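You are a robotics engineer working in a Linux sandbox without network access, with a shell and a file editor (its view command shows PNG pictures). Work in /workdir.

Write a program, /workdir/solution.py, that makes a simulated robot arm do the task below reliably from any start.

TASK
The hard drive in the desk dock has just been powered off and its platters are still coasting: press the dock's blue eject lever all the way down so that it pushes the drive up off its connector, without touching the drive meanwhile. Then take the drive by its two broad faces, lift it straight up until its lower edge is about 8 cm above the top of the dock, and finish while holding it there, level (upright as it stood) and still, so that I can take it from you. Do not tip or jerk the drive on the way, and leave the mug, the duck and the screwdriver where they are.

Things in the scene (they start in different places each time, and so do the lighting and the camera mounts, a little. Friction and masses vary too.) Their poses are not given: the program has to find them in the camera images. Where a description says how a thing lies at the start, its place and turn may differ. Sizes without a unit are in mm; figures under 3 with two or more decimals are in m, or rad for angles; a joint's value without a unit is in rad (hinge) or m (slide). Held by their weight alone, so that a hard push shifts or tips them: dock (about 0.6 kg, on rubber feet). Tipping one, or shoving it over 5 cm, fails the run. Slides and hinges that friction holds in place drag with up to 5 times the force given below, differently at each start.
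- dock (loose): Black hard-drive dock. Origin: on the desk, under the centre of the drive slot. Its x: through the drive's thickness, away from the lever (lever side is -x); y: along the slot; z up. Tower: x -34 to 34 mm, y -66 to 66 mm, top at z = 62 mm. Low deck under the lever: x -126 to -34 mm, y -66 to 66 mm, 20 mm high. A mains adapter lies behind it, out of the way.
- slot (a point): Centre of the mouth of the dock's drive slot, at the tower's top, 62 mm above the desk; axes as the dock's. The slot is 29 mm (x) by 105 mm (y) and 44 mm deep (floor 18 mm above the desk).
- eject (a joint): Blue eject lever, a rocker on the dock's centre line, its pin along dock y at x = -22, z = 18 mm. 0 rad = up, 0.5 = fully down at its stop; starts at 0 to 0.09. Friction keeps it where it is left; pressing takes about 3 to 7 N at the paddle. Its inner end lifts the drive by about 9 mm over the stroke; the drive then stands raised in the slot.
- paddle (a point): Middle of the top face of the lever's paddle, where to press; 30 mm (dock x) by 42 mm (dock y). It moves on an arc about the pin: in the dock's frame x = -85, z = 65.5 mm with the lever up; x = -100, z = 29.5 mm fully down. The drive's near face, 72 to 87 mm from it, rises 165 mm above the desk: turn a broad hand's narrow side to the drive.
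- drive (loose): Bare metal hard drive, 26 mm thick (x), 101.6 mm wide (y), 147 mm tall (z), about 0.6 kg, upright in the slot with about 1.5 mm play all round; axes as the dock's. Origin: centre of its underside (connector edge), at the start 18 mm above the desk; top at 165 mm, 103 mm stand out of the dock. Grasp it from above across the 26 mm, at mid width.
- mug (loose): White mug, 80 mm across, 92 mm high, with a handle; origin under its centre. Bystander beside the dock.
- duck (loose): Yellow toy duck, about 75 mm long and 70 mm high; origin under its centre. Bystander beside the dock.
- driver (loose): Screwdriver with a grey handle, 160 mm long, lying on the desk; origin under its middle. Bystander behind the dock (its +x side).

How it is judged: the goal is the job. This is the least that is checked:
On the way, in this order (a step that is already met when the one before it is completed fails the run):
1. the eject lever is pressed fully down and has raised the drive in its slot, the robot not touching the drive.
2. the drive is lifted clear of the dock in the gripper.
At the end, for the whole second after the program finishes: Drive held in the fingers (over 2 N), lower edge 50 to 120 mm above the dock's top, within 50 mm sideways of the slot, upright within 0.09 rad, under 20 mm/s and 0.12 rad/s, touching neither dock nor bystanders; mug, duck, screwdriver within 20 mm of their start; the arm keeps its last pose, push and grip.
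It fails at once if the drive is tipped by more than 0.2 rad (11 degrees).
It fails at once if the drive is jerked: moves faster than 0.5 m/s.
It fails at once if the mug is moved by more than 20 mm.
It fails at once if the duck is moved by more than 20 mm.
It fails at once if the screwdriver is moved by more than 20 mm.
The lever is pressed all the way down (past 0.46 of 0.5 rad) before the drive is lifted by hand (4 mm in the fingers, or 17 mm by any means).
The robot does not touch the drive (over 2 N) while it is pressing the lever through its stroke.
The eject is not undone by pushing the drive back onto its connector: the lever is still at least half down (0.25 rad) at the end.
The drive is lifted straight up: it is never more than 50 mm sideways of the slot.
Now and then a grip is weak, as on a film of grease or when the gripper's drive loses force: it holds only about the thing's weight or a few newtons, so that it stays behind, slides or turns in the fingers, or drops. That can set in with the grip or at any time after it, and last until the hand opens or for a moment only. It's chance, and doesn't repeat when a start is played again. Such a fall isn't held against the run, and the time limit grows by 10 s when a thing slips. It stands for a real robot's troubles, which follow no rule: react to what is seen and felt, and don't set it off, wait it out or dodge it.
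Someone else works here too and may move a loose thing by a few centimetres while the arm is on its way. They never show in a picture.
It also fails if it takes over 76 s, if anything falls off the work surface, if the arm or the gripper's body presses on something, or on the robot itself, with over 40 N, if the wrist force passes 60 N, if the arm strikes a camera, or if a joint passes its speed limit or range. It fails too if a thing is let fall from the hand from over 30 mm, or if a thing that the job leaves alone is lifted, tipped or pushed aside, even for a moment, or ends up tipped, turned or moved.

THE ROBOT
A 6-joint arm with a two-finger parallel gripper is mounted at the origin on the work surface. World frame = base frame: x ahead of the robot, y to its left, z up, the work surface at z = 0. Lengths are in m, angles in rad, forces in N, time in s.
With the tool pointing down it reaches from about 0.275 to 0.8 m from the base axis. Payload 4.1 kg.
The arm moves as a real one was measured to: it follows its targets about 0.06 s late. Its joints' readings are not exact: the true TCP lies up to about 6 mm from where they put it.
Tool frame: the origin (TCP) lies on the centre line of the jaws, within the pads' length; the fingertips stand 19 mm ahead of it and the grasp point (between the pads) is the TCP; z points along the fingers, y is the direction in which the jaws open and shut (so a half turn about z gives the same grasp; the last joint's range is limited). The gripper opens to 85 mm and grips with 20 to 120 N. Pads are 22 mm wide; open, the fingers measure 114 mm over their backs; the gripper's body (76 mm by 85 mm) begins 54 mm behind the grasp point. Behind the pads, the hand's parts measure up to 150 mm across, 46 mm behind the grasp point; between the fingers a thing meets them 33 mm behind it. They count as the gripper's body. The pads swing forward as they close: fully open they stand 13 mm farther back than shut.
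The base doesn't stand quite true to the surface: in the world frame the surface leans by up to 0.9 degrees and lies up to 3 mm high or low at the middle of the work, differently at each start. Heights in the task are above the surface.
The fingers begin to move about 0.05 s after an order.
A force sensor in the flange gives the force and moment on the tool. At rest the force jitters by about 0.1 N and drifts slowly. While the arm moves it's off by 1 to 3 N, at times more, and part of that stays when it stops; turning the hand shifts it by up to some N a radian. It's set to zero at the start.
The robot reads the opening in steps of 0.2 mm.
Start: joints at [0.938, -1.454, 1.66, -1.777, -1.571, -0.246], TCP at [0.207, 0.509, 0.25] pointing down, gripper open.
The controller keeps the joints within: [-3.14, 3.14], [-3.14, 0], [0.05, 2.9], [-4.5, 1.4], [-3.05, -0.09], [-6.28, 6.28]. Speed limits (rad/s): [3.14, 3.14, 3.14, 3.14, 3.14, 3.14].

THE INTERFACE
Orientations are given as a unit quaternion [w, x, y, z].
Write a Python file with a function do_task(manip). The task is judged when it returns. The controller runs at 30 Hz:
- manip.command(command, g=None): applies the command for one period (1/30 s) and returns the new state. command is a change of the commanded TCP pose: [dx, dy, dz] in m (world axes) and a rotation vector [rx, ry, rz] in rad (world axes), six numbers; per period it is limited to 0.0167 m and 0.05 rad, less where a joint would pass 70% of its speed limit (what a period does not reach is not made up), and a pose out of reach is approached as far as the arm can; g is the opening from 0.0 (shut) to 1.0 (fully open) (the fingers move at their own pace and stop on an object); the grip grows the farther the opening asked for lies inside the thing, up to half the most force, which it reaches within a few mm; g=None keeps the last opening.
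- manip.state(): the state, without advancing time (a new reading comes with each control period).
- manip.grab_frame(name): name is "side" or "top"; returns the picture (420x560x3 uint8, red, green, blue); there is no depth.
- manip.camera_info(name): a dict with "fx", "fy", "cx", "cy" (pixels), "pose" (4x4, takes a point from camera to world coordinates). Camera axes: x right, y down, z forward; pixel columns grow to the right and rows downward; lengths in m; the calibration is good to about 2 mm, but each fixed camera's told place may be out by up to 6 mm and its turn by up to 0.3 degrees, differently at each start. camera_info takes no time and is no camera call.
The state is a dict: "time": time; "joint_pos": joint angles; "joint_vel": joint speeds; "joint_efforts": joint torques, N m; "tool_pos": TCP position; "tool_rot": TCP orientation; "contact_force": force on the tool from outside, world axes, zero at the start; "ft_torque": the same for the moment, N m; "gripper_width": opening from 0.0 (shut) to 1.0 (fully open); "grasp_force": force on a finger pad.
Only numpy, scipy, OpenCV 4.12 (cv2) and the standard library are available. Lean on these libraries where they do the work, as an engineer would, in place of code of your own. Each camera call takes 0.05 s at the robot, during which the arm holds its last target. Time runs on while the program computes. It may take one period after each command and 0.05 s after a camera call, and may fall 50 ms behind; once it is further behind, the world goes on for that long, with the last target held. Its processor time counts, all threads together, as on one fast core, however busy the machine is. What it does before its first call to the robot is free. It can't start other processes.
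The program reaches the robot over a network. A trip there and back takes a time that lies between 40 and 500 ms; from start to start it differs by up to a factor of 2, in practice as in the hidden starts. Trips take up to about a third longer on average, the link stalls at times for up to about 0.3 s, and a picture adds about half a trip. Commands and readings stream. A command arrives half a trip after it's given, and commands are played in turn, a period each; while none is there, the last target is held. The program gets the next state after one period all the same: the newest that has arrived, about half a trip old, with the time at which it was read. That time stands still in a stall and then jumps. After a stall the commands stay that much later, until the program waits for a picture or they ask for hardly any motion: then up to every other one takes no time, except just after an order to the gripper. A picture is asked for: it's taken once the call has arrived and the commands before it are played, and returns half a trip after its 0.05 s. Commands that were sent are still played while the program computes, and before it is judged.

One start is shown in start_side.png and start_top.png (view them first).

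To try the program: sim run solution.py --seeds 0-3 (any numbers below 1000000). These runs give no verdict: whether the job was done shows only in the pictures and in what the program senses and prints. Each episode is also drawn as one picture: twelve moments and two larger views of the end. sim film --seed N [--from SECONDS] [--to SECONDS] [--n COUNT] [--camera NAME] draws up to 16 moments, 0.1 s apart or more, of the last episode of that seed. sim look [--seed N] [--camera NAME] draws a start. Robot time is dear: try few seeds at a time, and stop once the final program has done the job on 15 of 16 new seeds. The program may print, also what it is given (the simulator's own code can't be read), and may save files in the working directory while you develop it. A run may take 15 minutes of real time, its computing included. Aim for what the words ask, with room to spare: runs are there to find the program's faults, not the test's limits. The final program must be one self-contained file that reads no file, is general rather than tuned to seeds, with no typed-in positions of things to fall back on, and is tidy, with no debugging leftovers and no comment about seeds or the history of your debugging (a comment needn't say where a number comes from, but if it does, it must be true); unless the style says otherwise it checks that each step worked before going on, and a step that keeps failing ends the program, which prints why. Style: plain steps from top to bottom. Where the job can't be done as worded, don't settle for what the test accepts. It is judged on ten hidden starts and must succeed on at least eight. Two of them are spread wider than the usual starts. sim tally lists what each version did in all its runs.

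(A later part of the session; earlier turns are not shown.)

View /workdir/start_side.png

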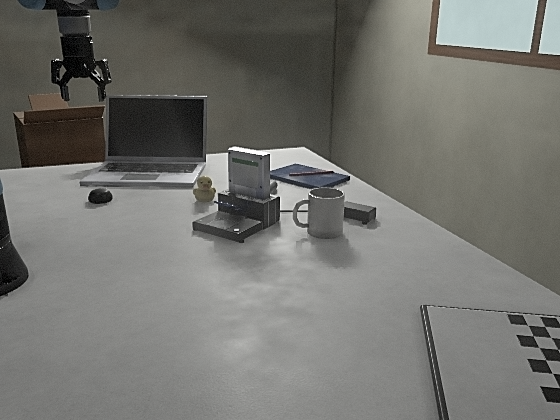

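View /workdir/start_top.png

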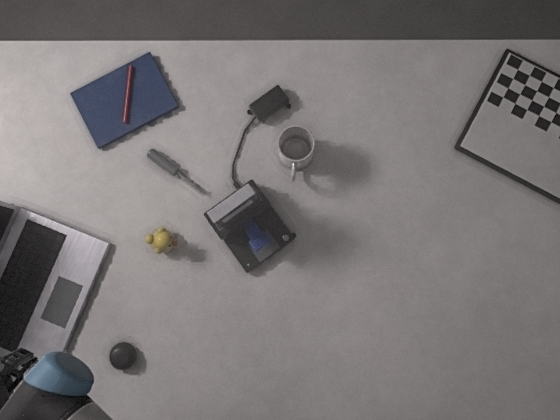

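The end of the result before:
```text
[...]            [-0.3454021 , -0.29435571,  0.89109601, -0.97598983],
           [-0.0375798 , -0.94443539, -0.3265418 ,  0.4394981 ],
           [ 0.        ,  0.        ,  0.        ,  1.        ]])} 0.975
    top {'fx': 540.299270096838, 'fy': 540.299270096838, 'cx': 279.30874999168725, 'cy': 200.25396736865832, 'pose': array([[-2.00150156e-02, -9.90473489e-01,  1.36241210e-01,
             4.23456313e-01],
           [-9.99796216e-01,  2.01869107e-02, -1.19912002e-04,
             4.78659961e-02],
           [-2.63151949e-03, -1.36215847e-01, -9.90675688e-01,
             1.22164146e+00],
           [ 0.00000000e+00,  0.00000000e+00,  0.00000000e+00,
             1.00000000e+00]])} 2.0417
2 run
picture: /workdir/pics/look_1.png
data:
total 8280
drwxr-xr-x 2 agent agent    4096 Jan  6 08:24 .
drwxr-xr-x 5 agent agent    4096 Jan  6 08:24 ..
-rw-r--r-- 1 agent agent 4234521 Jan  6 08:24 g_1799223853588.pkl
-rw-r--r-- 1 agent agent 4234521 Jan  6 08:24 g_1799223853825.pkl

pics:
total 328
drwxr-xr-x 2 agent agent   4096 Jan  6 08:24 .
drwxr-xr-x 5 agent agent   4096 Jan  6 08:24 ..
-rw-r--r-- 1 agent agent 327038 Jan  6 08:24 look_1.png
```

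```bash
cd /workdir; cat > dev/zoom.py <<'E'
import pickle,glob,cv2,numpy as np,sys
fs=sorted(glob.glob('data/g_*'))
rows=[]
for f in fs:
    d=pickle.load(open(f,'rb'))
    t=np.mean(d['top'],0); s=np.mean(d['side'],0)
    print(np.std(np.array(d['top'],float),0).mean())
    rows.append(np.hstack([t,s]))
cv2.imwrite('pics/z.png',np.vstack(rows)[...,::-1].astype(np.uint8))
E
python3 dev/zoom.py; sim tally; python3 -c "
import cv2
a=cv2.imread('start_top.png')[160:290,185:315];b=cv2.imread('start_side.png')[130:260,175:305]
import numpy as np
cv2.imwrite('pics/z2.png',cv2.resize(np.hstack([a,b]),None,fx=6,fy=6,interpolation=cv2.INTER_CUBIC))"
```

View /workdir/pics/z.png

View /workdir/pics/z2.png

View /workdir/pics/look_1.png

```text
1.0437517875849014
1.0774634381388062
version 1, dev/grab.py: 2 runs, on seeds 0-1; peak wrist force 0 N, highest fall 0 mm, largest shift of a thing to be left alone 0 mm
The program as it stands hasn't run.
```

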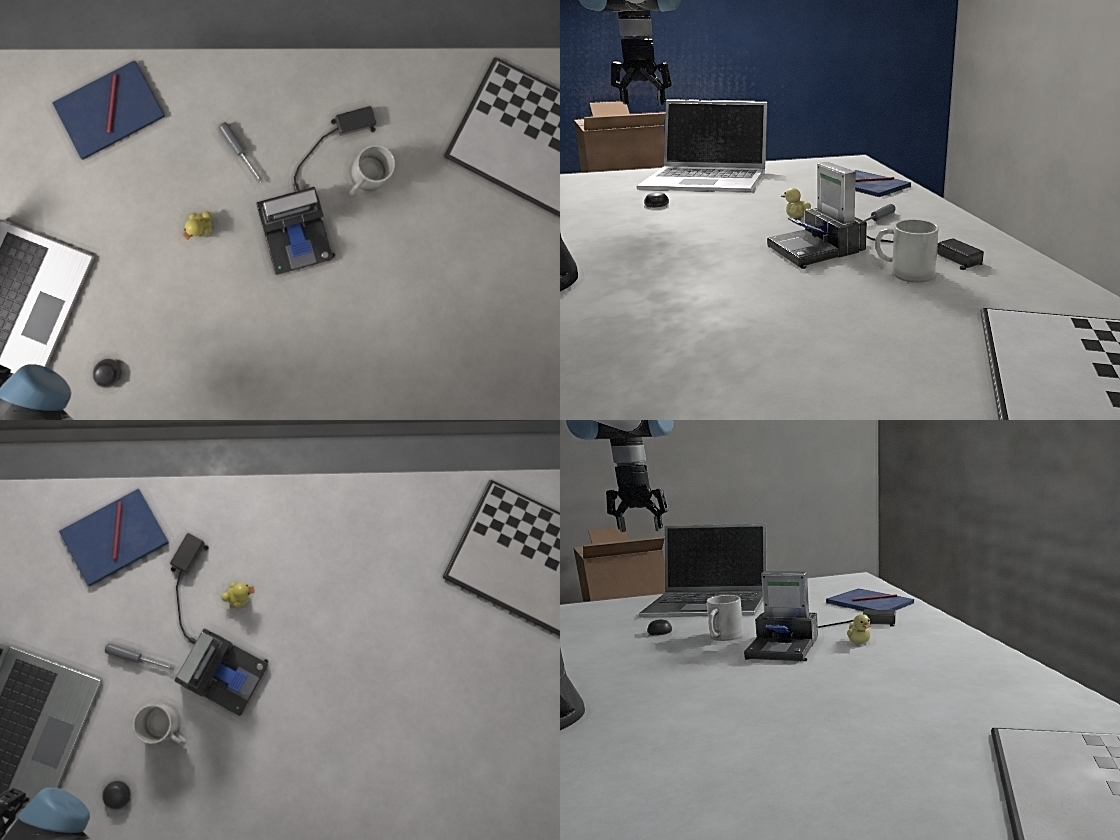

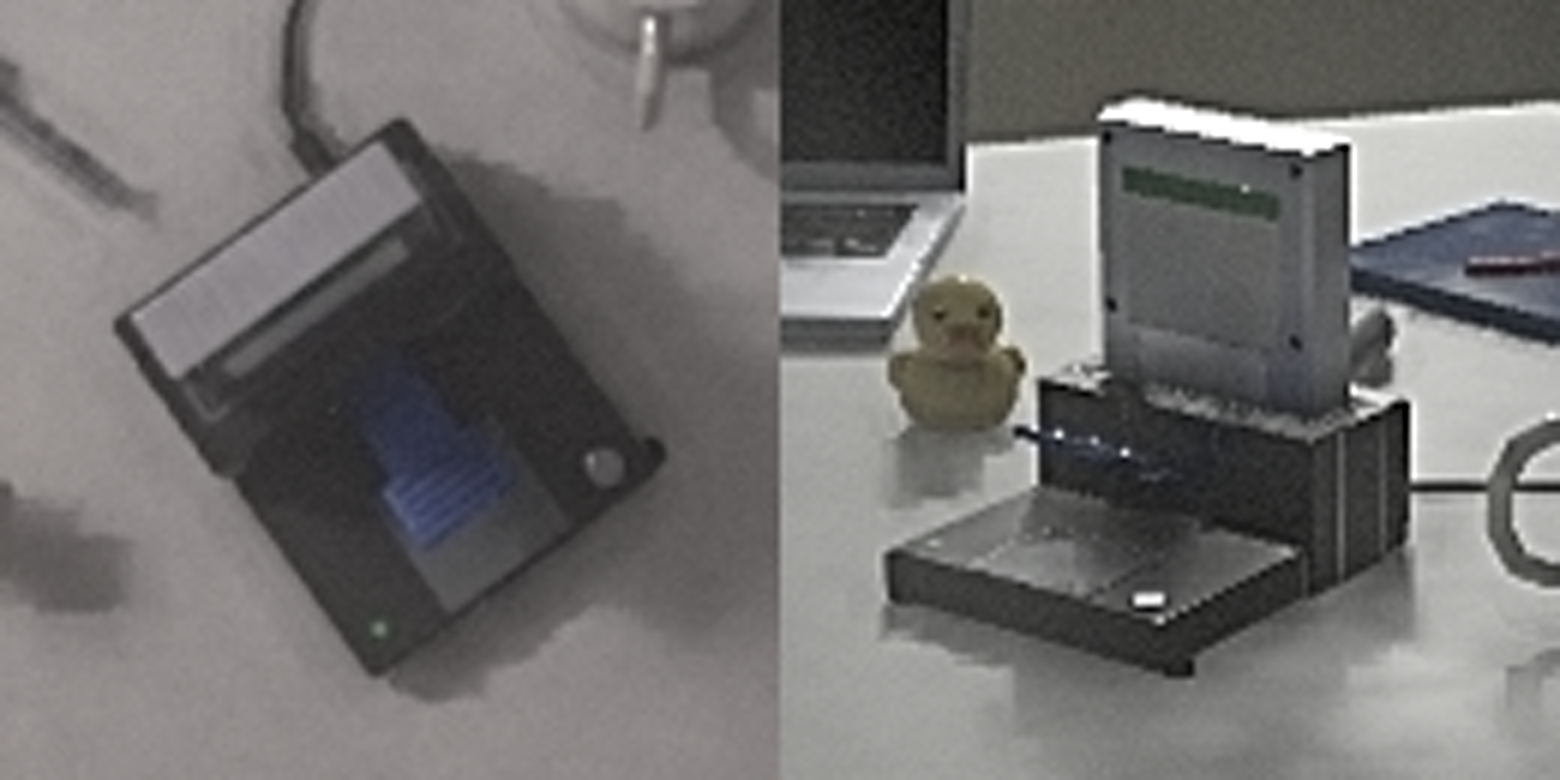

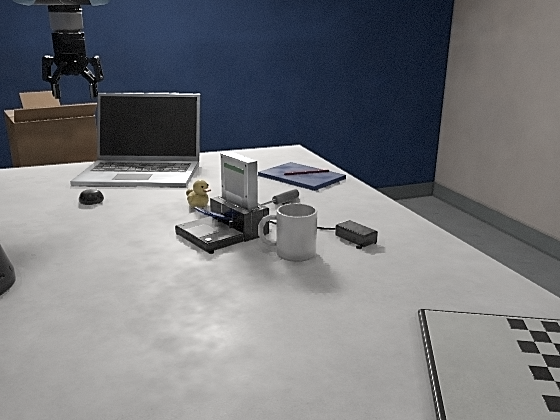

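```bash
cd /workdir; mkdir -p looks; for s in $(seq 2 25); do for c in top side; do p=$(sim look --seed $s --camera $c | grep picture | cut -d' ' -f2); mv $p looks/${c}_$s.png; done; done; python3 -c "
import cv2,numpy as np
for c in ('top','side'):
  im=[cv2.imread(f'looks/{c}_{s}.png')[(50 if c=='top' else 90):(380 if c=='top' else 330),110:440] for s in range(2,26)]
  cv2.imwrite(f'pics/m_{c}.png',np.vstack([np.hstack(im[i:i+6]) for i in range(0,24,6)]))"
```

View /workdir/pics/m_top.png

View /workdir/pics/m_side.png

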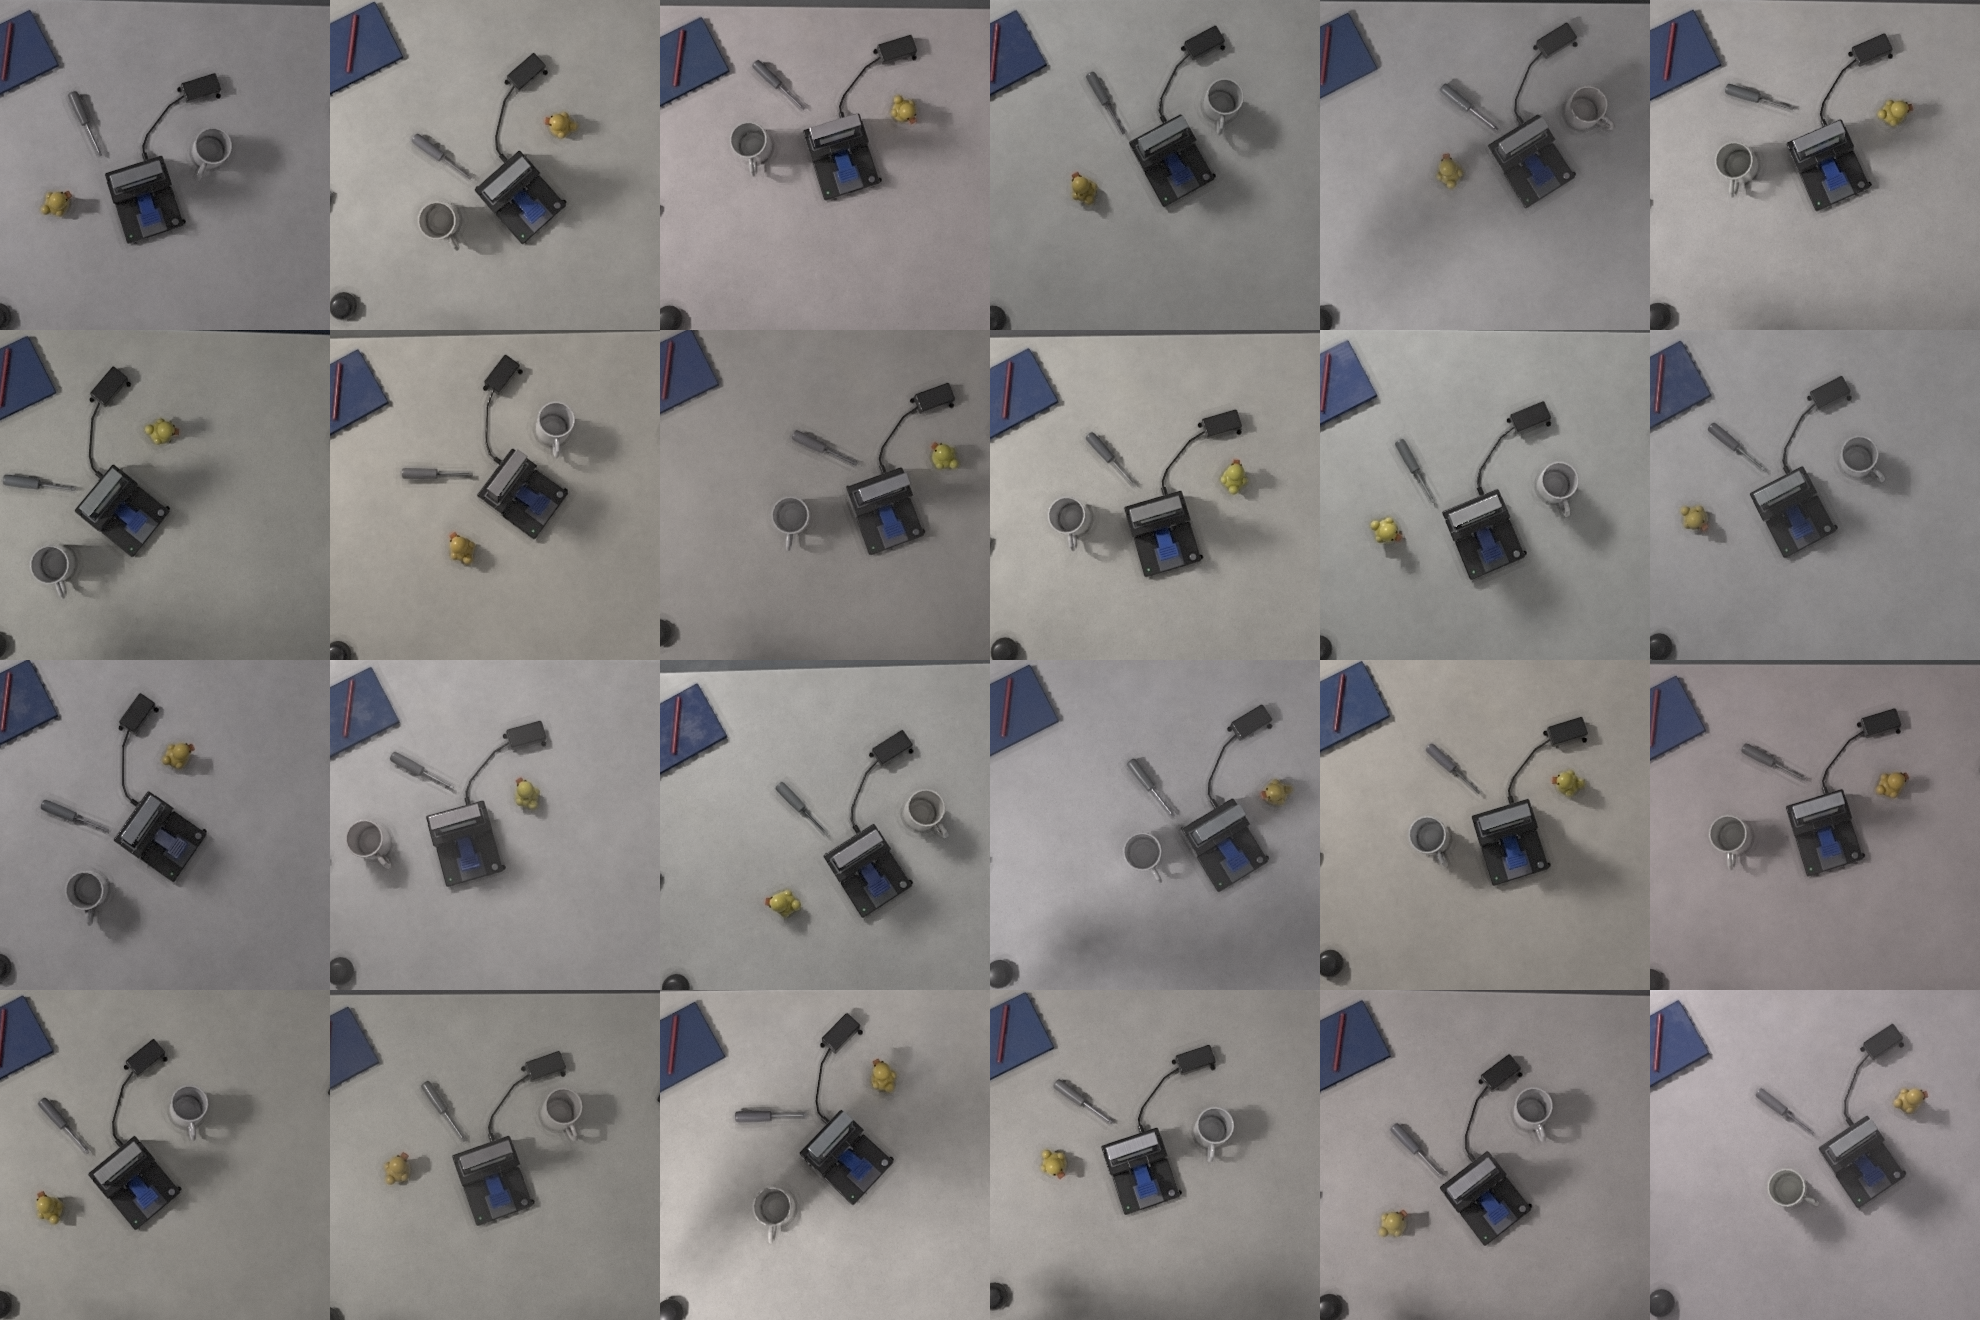

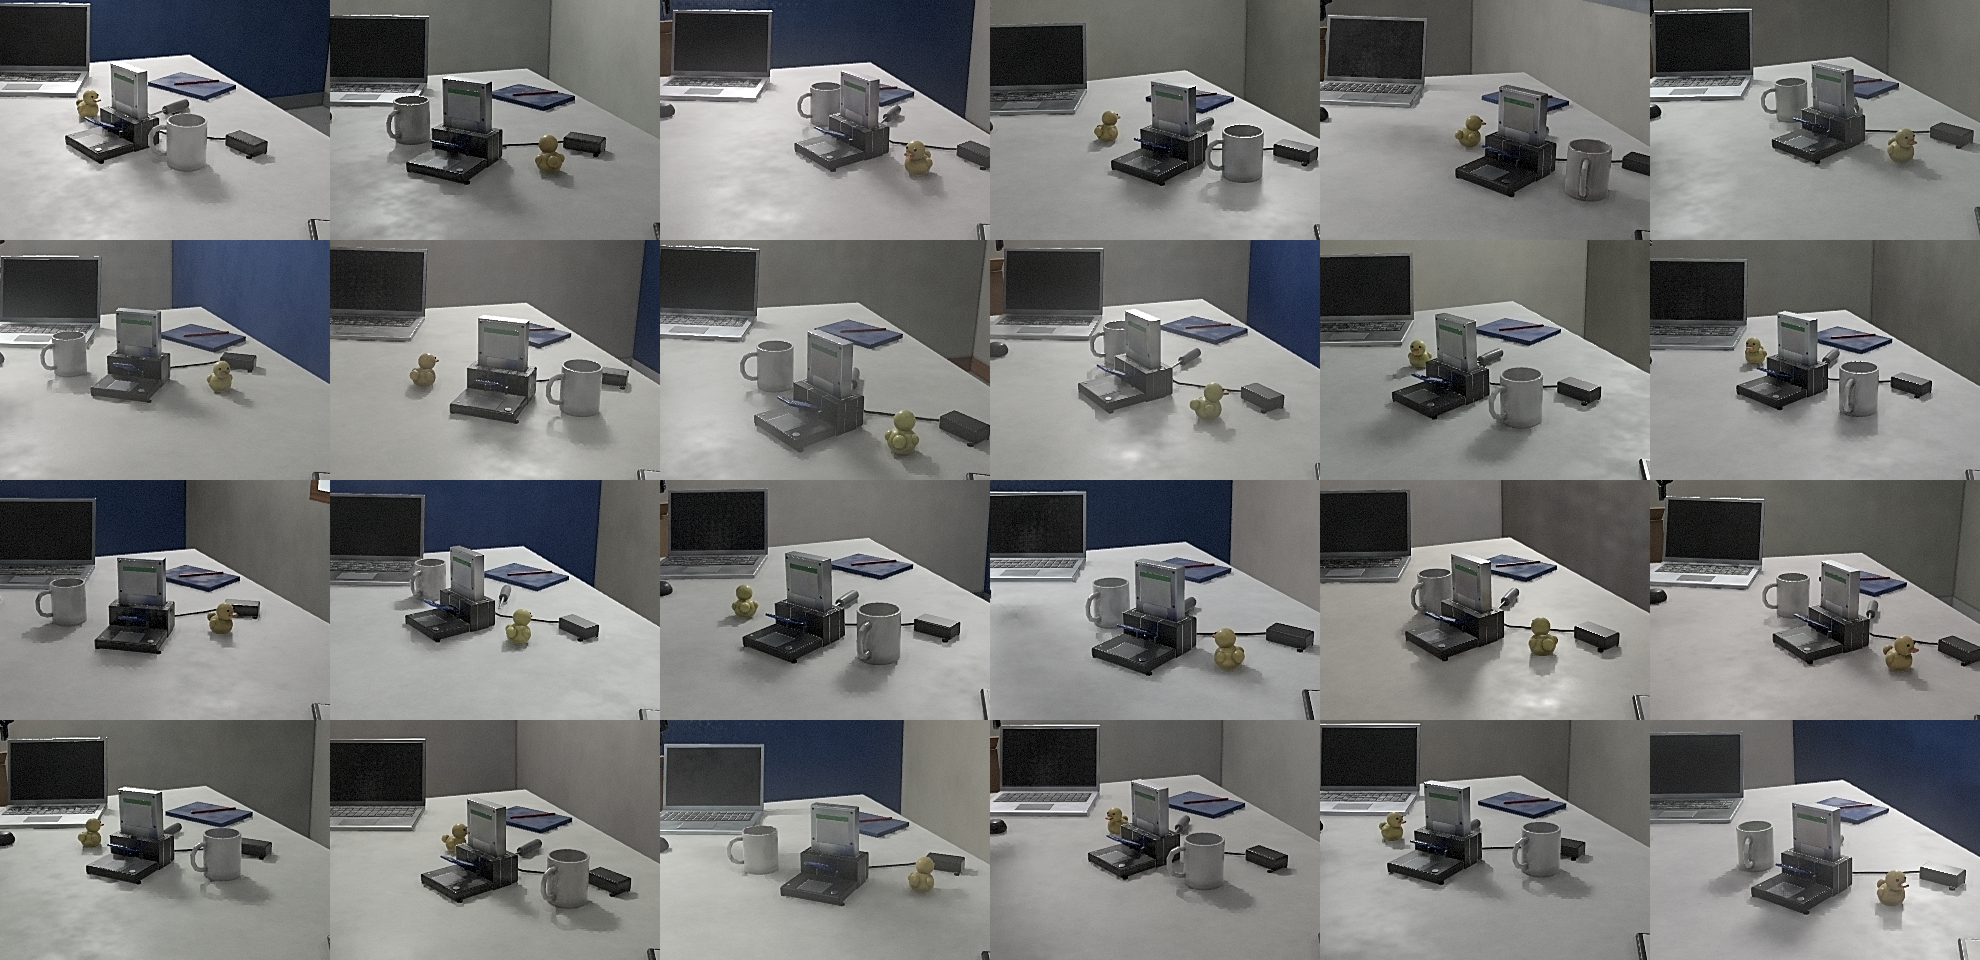

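```bash
cd /workdir; cat > dev/vis.py <<'E'
import itertools
import cv2
import numpy as np
from scipy.ndimage import map_coordinates
from scipy.optimize import least_squares
from scipy.spatial.transform import Rotation

TOWER = np.array([[-0.034, -0.066, 0.0], [0.034, 0.066, 0.062]])
DECK = np.array([[-0.126, -0.066, 0.0], [-0.034, 0.066, 0.020]])
DRIVE = np.array([[-0.013, -0.0508, 0.018], [0.013, 0.0508, 0.165]])
def rot_z(a):
    c,s=np.cos(a),np.sin(a)
    return np.array([[c,-s,0],[s,c,0],[0,0,1.]])
def to_world(pose,p): return p@rot_z(pose[3]).T+pose[:3]
def project(cam,p):
    q=(p-cam['pose'][:3,3])@cam['pose'][:3,:3]
    return q[...,:2]/q[...,2:]*[cam['fx'],cam['fy']]+[cam['cx'],cam['cy']]
def box_edges(b):
    cs=list(itertools.product((0,1),repeat=3))
    return [(b[list(a),[0,1,2]],b[list(c),[0,1,2]]) for a,c in itertools.combinations(cs,2) if np.abs(np.subtract(a,c)).sum()==1]
E
cat > dev/t1.py <<'E'
import pickle,glob,sys; sys.path.insert(0,'dev')
from vis import *
rows=[]
for f,pose in zip(sorted(glob.glob('data/g_*')),([0,0,0,.27],[0,0,0,1.05])):
    d=pickle.load(open(f,'rb')); row=[]
    c=d['top_i']; px=(291,203) if pose[3]<.5 else (200,237)
    r=c['pose'][:3,:3]@[(px[0]-c['cx'])/c['fx'],(px[1]-c['cy'])/c['fy'],1]; p=c['pose'][:3,3]+r*(0.165-c['pose'][2,3])/r[2]
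    pose=np.array([p[0],p[1],0,pose[3]]);print(pose)
    for n in('top','side'):
        im=np.mean(d[n],0); u=project(d[n+'_i'],to_world(pose,np.array([-.045,0,.07]))).astype(int)-60
        cr=cv2.resize((255*(im[u[1]:u[1]+120,u[0]:u[0]+120]/255)**.7).astype(np.uint8),None,fx=7,fy=7,interpolation=cv2.INTER_CUBIC)
        for b in(TOWER,DECK,DRIVE):
            for e in box_edges(b):
                for q in (project(d[n+'_i'],to_world(pose,np.array(e)))-u+.5)*7-.5: cv2.circle(cr,tuple(q.round().astype(int)),3,(255,0,0),-1)
        row.append(cr)
    rows.append(np.hstack(row))
cv2.imwrite('pics/z.png',np.vstack(rows)[...,::-1])
E
python3 dev/t1.py
```

View /workdir/pics/z.png

```text
[0.56646257 0.00926641 0.         0.27      ]
[0.49937454 0.20432915 0.         1.05      ]
```

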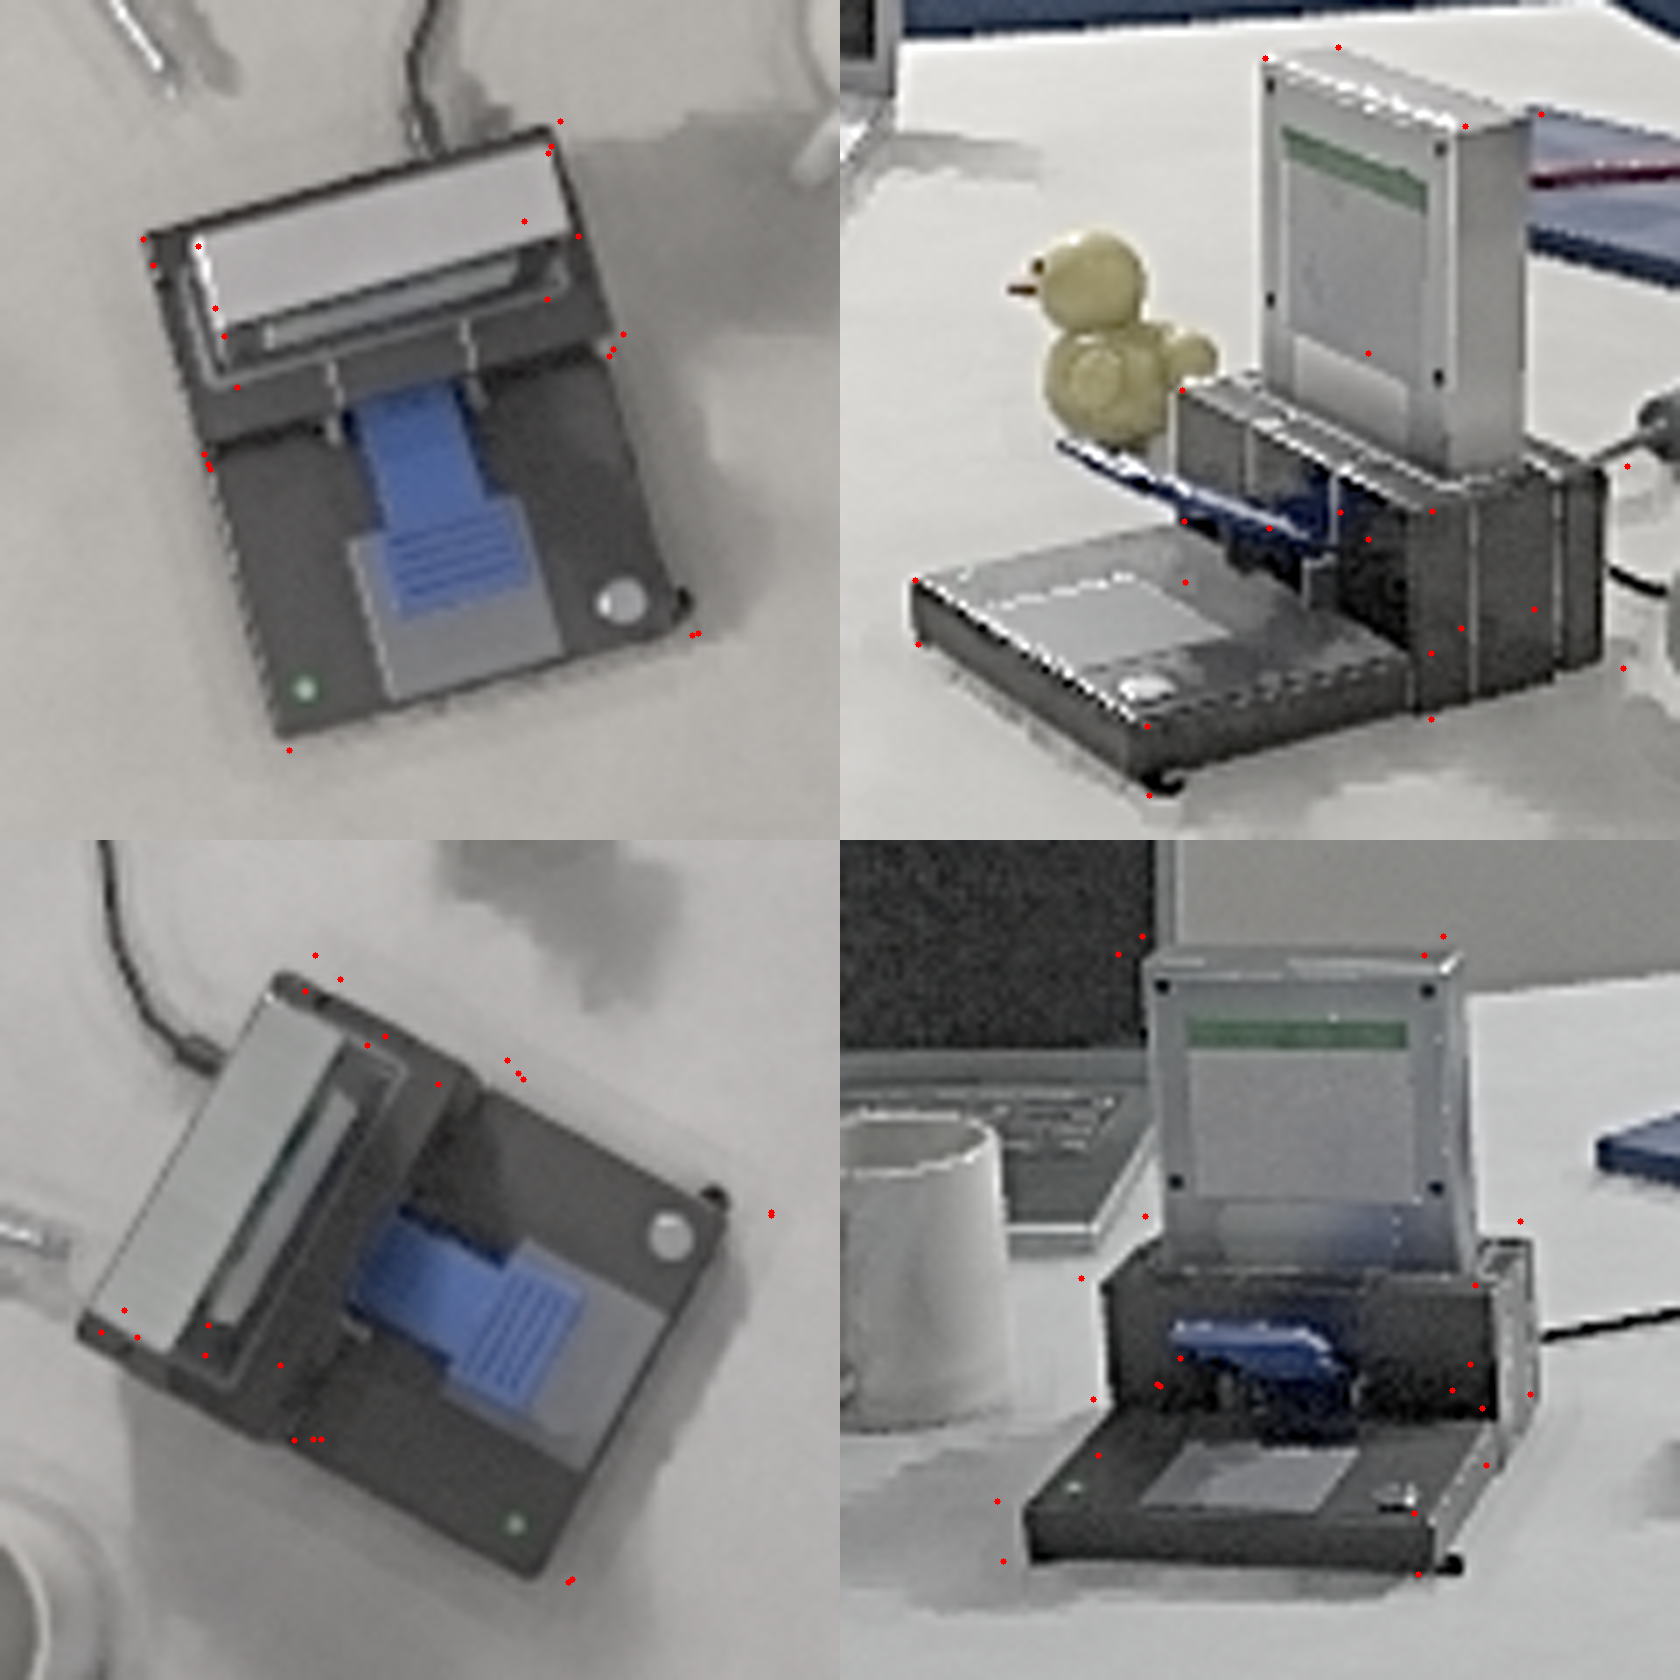

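```bash
cd /workdir; cat > dev/vis.py <<'E'
import itertools
import cv2
import numpy as np
from scipy.ndimage import map_coordinates
from scipy.optimize import least_squares
from scipy.spatial.transform import Rotation

# Boxes (lowest and highest corner) in the dock's frame.
TOWER = np.array([[-0.034, -0.066, 0.002], [0.034, 0.066, 0.062]])
DECK = np.array([[-0.126, -0.066, 0.002], [-0.034, 0.066, 0.020]])
DRIVE = np.array([[-0.013, -0.0508, 0.018], [0.013, 0.0508, 0.165]])


def rot_z(angle):
    return Rotation.from_euler("z", angle).as_matrix()


def to_world(dock, points):
    """Dock frame to world; a dock pose is (x, y, z, yaw)."""
    return np.asarray(points) @ rot_z(dock[3]).T + dock[:3]


class View:
    """One camera picture with its calibration."""

    def __init__(self, picture, info):
        self.rgb = picture.astype(np.float32)
        self.log = np.log(cv2.GaussianBlur(self.rgb.mean(2), (0, 0), 0.7) + 15)
        self.rot, self.eye = info["pose"][:3, :3], info["pose"][:3, 3]
        self.focal = np.array([info["fx"], info["fy"]])
        self.centre = np.array([info["cx"], info["cy"]])

    def project(self, points):
        q = (points - self.eye) @ self.rot
        return q[..., :2] / q[..., 2:] * self.focal + self.centre

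    def rays(self, pixels):
        xy = (pixels - self.centre) / self.focal
        return np.concatenate([xy, np.ones_like(xy[..., :1])], -1) @ self.rot.T

    def sample(self, pixels):
        return map_coordinates(self.log, [pixels[..., 1], pixels[..., 0]], order=1, mode="nearest")


def cast(eye, rays, boxes):
    """Distance along each ray to the first box, that box's index (-1: none) and the face's axis."""
    t = (np.array(boxes)[:, :, None] - eye) / (rays + 1e-12)
    enter, leave = t.min(1), t.max(1).min(-1)
    depth = np.where(enter.max(-1) < leave, enter.max(-1), np.inf)
    first, each = depth.argmin(0), np.arange(len(rays))
    depth = depth[first, each]
    return depth, np.where(np.isfinite(depth), first, -1), enter[first, each].argmax(-1)


def box_edges(box, spacing=0.004):
    """Points along a box's edges, and the edge's direction at each."""
    points, along = [], []
    for axis in range(3):
        u, v = (axis + 1) % 3, (axis + 2) % 3
        run = np.arange(box[0, axis] + spacing, box[1, axis] - spacing / 2, spacing)
        for a, b in itertools.product(box[:, u], box[:, v]):
            p = np.zeros((len(run), 3))
            p[:, axis], p[:, u], p[:, v] = run, a, b
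            points.append(p)
            along.append(np.tile(np.eye(3)[axis], (len(run), 1)))
    return np.vstack(points), np.vstack(along)


def outline(view, dock, boxes):
    """Visible edges between the dock, the drive and the background: dock-frame points, their
    normals in the picture, and the sign of the brightness step along the normal (0: unknown)."""
    points, along = (np.vstack(part) for part in zip(*map(box_edges, boxes)))
    pixels = view.project(to_world(dock, points))
    tangent = view.project(to_world(dock, points + 0.001 * along)) - pixels
    length = np.linalg.norm(tangent, axis=1)
    normal = tangent[:, ::-1] * [1, -1] / (length[:, None] + 1e-9)
    turn = rot_z(dock[3])
    eye = (view.eye - dock[:3]) @ turn
    seen = (cast(eye, points - eye, boxes)[0] > 0.999) & (length > 0.15)
    ...
E
cat > dev/vis2.py <<'E'
E
python3 - <<'E'
s=open('/workdir/dev/vis.py').read()
s=s[:s.index("    ...\n")]+'''    sides = []
    for step in (-0.4, 0.4):
        _, box, axis = cast(eye, view.rays(pixels + step * normal) @ turn, boxes)
        sides.append(np.select([box < 0, box < 2, axis == 2], [DESK, PLASTIC, METAL_TOP], METAL_SIDE))
    a, b = sides
    sign = (a == PLASTIC).astype(int) - (b == PLASTIC)
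    if view.overhead:
        sign += (b == METAL_TOP) & (a == METAL_SIDE)
        sign -= (a == METAL_TOP) & (b == METAL_SIDE)
        seen &= ~((a == METAL_SIDE) & (b == PLASTIC) | (b == METAL_SIDE) & (a == PLASTIC))
    else:
        seen &= (a == DESK) | (b == DESK)
    seen &= a != b
    return points[seen], normal[seen], sign[seen]


def find_edges(view, pixels, normal, sign, reach):
    """The strongest brightness step within reach of each pixel along its normal, and its strength."""
    offsets = np.arange(-reach, reach + 0.01, 0.125)
    line = pixels[:, None] + offsets[:, None] * normal[:, None]
    step = view.sample(line + 0.5 * normal[:, None]) - view.sample(line - 0.5 * normal[:, None])
    step = np.where(sign[:, None] == 0, np.abs(step), step * sign[:, None])
    best = (step * np.exp(-0.5 * (offsets / reach) ** 2)).argmax(1)
    each = np.arange(len(pixels))
    inner = (best > 0) & (best < len(offsets) - 1)
    return line[each, best], step[each, best] * inner


def fit_edges(view, dock, boxes, free, reaches):
    """Moves the dock along the rows of free until its outline lies on the picture's edges.
    Returns the pose and the share of the outline that is matched."""
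    for reach in reaches:
        points, normal, sign = outline(view, dock, boxes)
        found, strength = find_edges(view, view.project(to_world(dock, points)), normal, sign, reach)
        weight = np.clip(strength / 0.1, 0, 1)

        def misfit(shift):
            return ((view.project(to_world(dock + shift @ free, points)) - found) * normal).sum(1)

        shift = least_squares(lambda s: weight * misfit(s), np.zeros(len(free)), loss="cauchy",
                              f_scale=reach / 4, x_scale=0.002, max_nfev=8).x
        matched = np.mean((np.abs(misfit(shift)) < 0.8) & (strength > 0.04))
        dock = dock + shift @ free
    return dock, matched


def dock_guesses(top):
    """For each lever-sized blue patch, the dock pose that best puts dark plastic around it."""
    red, green, blue = np.moveaxis(cv2.GaussianBlur(top.rgb, (0, 0), 1.0), 2, 0)
    blueness = (blue - (red + green) / 2) / (blue + 20)
    _, _, stats, centres = cv2.connectedComponentsWithStats((blueness > 0.17).astype(np.uint8))
    xs = np.linspace(-0.115, -0.04, 8)
    dark = [(x, y, 0.02) for x in xs for y in (-0.055, -0.04, 0.04, 0.055)]
    bright = [(x, y, 0.02) for x in xs for y in (-0.08, 0.08)]
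    bright += [(x, y, z) for x, z in ((-0.14, 0.02), (0, 0.165)) for y in np.linspace(-0.04, 0.04, 8)]
    for centre, area in zip(centres, stats[:, cv2.CC_STAT_AREA]):
        if 80 < area < 1200:
            ray = top.rays(centre)
            lever = top.eye + ray * (0.055 - top.eye[2]) / ray[2]
            poses = [np.r_[lever[:2] + back * rot_z(yaw)[:2, 0], 0, yaw]
                     for yaw in np.radians(np.arange(-180, 180, 4)) for back in (0.064, 0.072, 0.08)]
            yield max(poses, key=lambda d: top.sample(top.project(to_world(d, bright))).mean()
                      - top.sample(top.project(to_world(d, dark))).mean())
'''
s=s.replace("\n\n\ndef rot_z","\nDESK, PLASTIC, METAL_TOP, METAL_SIDE = range(4)\n\n\ndef rot_z").replace('''        self.focal =''','''        self.overhead = self.rot[2, 2] < -0.8
        self.focal =''').replace('''    return Rotation.from_euler("z", angle).as_matrix()''','''    c, s = np.cos(angle), np.sin(angle)
    return np.array([[c, -s, 0], [s, c, 0], [0, 0, 1]])''')
open('/workdir/dev/vis.py','w').write(s)
E
cat > dev/t2.py <<'E'
import pickle,glob,sys,time; sys.path.insert(0,'dev')
from vis import *
np.set_printoptions(precision=4,suppress=True)
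B=[TOWER,DECK,DRIVE]
def draw(v,d,k=7,B=B):
    u=v.project(to_world(d,np.array([-.045,0,.07]))).astype(int)-60
    cr=cv2.resize((255*(v.rgb[u[1]:u[1]+120,u[0]:u[0]+120]/255)**.7).astype(np.uint8),None,fx=k,fy=k,interpolation=cv2.INTER_CUBIC)
    p,n,s=outline(v,d,B)
    for q,ss in zip((v.project(to_world(d,p))-u+.5)*k-.5,s): cv2.circle(cr,tuple(q.round().astype(int)),k//3,(255,0,0) if ss else (0,255,0),-1)
    return cr
if __name__=='__main__':
  rows=[]
  for f in sorted(glob.glob('data/g_*')):
    d=pickle.load(open(f,'rb')); t0=time.time()
    top=View(d['top'][0],d['top_i']); side=View(d['side'][0],d['side_i'])
    r=[fit_edges(top,g,B,np.eye(4)[[0,1,3]],(5,4,3,2,1.5)) for g in dock_guesses(top)]
    print(r); p=max(r,key=lambda a:a[1])[0]
    ray=p[:3]-side.eye; ray[2]=0; ray/=np.linalg.norm(ray)
    q,m=fit_edges(side,p,B,np.array([[ray[1],-ray[0],0,0],[0,0,1,0]]),(6,5,4,3,2,1.5)); print(q-p,m,time.time()-t0)
    rows.append(np.hstack([draw(top,p),draw(side,q)]))
  cv2.imwrite('pics/z.png',np.vstack(rows)[...,::-1])
  ims=[]
  for s in range(2,26):
    top=View(cv2.imread(f'looks/top_{s}.png')[...,::-1],d['top_i'])
    g=list(dock_guesses(top)); r=[fit_edges(top,a,B,np.eye(4)[[0,1,3]],(5,4,3,2,1.5)) for a in g]
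    i=np.argmax([a[1] for a in r]);print(s,r[i][0],r[i][0]-g[i],np.array([a[1] for a in r])); ims.append(draw(top,r[i][0],3))
  cv2.imwrite('pics/z2.png',np.vstack([np.hstack(ims[i:i+6]) for i in range(0,24,6)])[...,::-1])
E
python3 dev/t2.py
```

View /workdir/pics/z.png

```text
[(array([0.5681, 0.0113, 0.    , 0.2578]), np.float64(0.9478260869565217))]
[-0.003   0.001  -0.0004  0.    ] 0.8457943925233645 0.07673096656799316
[(array([0.4985, 0.2155, 0.    , 1.0508]), np.float64(0.8826086956521739))]
[ 0.0092 -0.0021 -0.0061  0.    ] 0.9166666666666666 0.10408544540405273
2 [0.4302 0.1587 0.     1.9115] [-0.0021  0.0024  0.     -0.0433] [0.3434]
3 [ 0.4158 -0.0536  0.     -2.4312] [ 0.009  -0.0068  0.      0.1519] [0.4619 0.3141]
4 [0.6168 0.034  0.     0.2887] [ 0.0002 -0.0008  0.      0.0095] [0.75   0.1639 0.133 ]
5 [0.6037 0.0412 0.     0.4786] [0.0035 0.006  0.     0.0597] [0.9605]
6 [ 0.4826 -0.0927  0.     -2.5855] [ 0.0008 -0.0056  0.      0.0674] [0.3854]
7 [0.5962 0.0465 0.     0.3919] [0.0046 0.0048 0.     0.0429] [0.8209]
8 [0.5502 0.1865 0.     0.8691] [0.0017 0.0055 0.     0.0314] [0.7273]
9 [ 0.5016 -0.0742  0.     -2.2491] [ 0.0043 -0.0037  0.      0.0547] [0.3927 0.1484]
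10 [ 0.4329 -0.1035  0.     -2.7949] [ 0.0046 -0.0041  0.      0.0675] [0.4188 0.1964]
11 [ 0.383   0.0189  0.     -2.8745] [-0.0006 -0.0005  0.     -0.0122] [0.4949 0.2402]
12 [ 0.3856  0.0279  0.     -2.7382] [ 0.0029 -0.0028  0.      0.0543] [0.4646]
13 [0.5572 0.1274 0.     0.4706] [0.0003 0.0038 0.     0.0517] [0.9783]
14 [0.559  0.0987 0.     0.8639] [0.0018 0.0192 0.     0.096 ] [0.4888]
15 [0.559  0.1369 0.     0.2557] [ 0.0032 -0.0011  0.     -0.0236] [0.9739 0.204 ]
16 [ 0.3783 -0.0786  0.     -2.6008] [ 0.0057 -0.0072  0.      0.122 ] [0.4887]
17 [ 0.4276 -0.1408  0.     -2.619 ] [ 0.0052  0.0048  0.     -0.0359] [0.4421 0.1333]
18 [ 0.4272 -0.0224  0.     -2.8579] [-0.0004 -0.0069  0.      0.0743] [0.4684 0.1354]
19 [0.58   0.0502 0.     0.2832] [ 0.0066 -0.0022  0.     -0.0659] [0.9043 0.1962]
20 [0.5285 0.153  0.     0.6734] [ 0.006   0.0031  0.     -0.0247] [0.7739]
21 [0.5409 0.0784 0.     0.3159] [ 0.0096 -0.003   0.     -0.103 ] [0.9091 0.156 ]
22 [0.5815 0.0431 0.     0.7837] [ 0.0062 -0.0073  0.     -0.1238] [0.5962]
23 [0.5609 0.1031 0.     0.3087] [-0.005   0.0058  0.      0.0993] [0.7304]
24 [ 0.3905  0.0054  0.     -2.4812] [ 0.0081 -0.0073  0.      0.1717] [0.4192]
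25 [ 0.4678 -0.0922  0.     -2.5603] [0.0079 0.0009 0.     0.0228] [0.3141]
```

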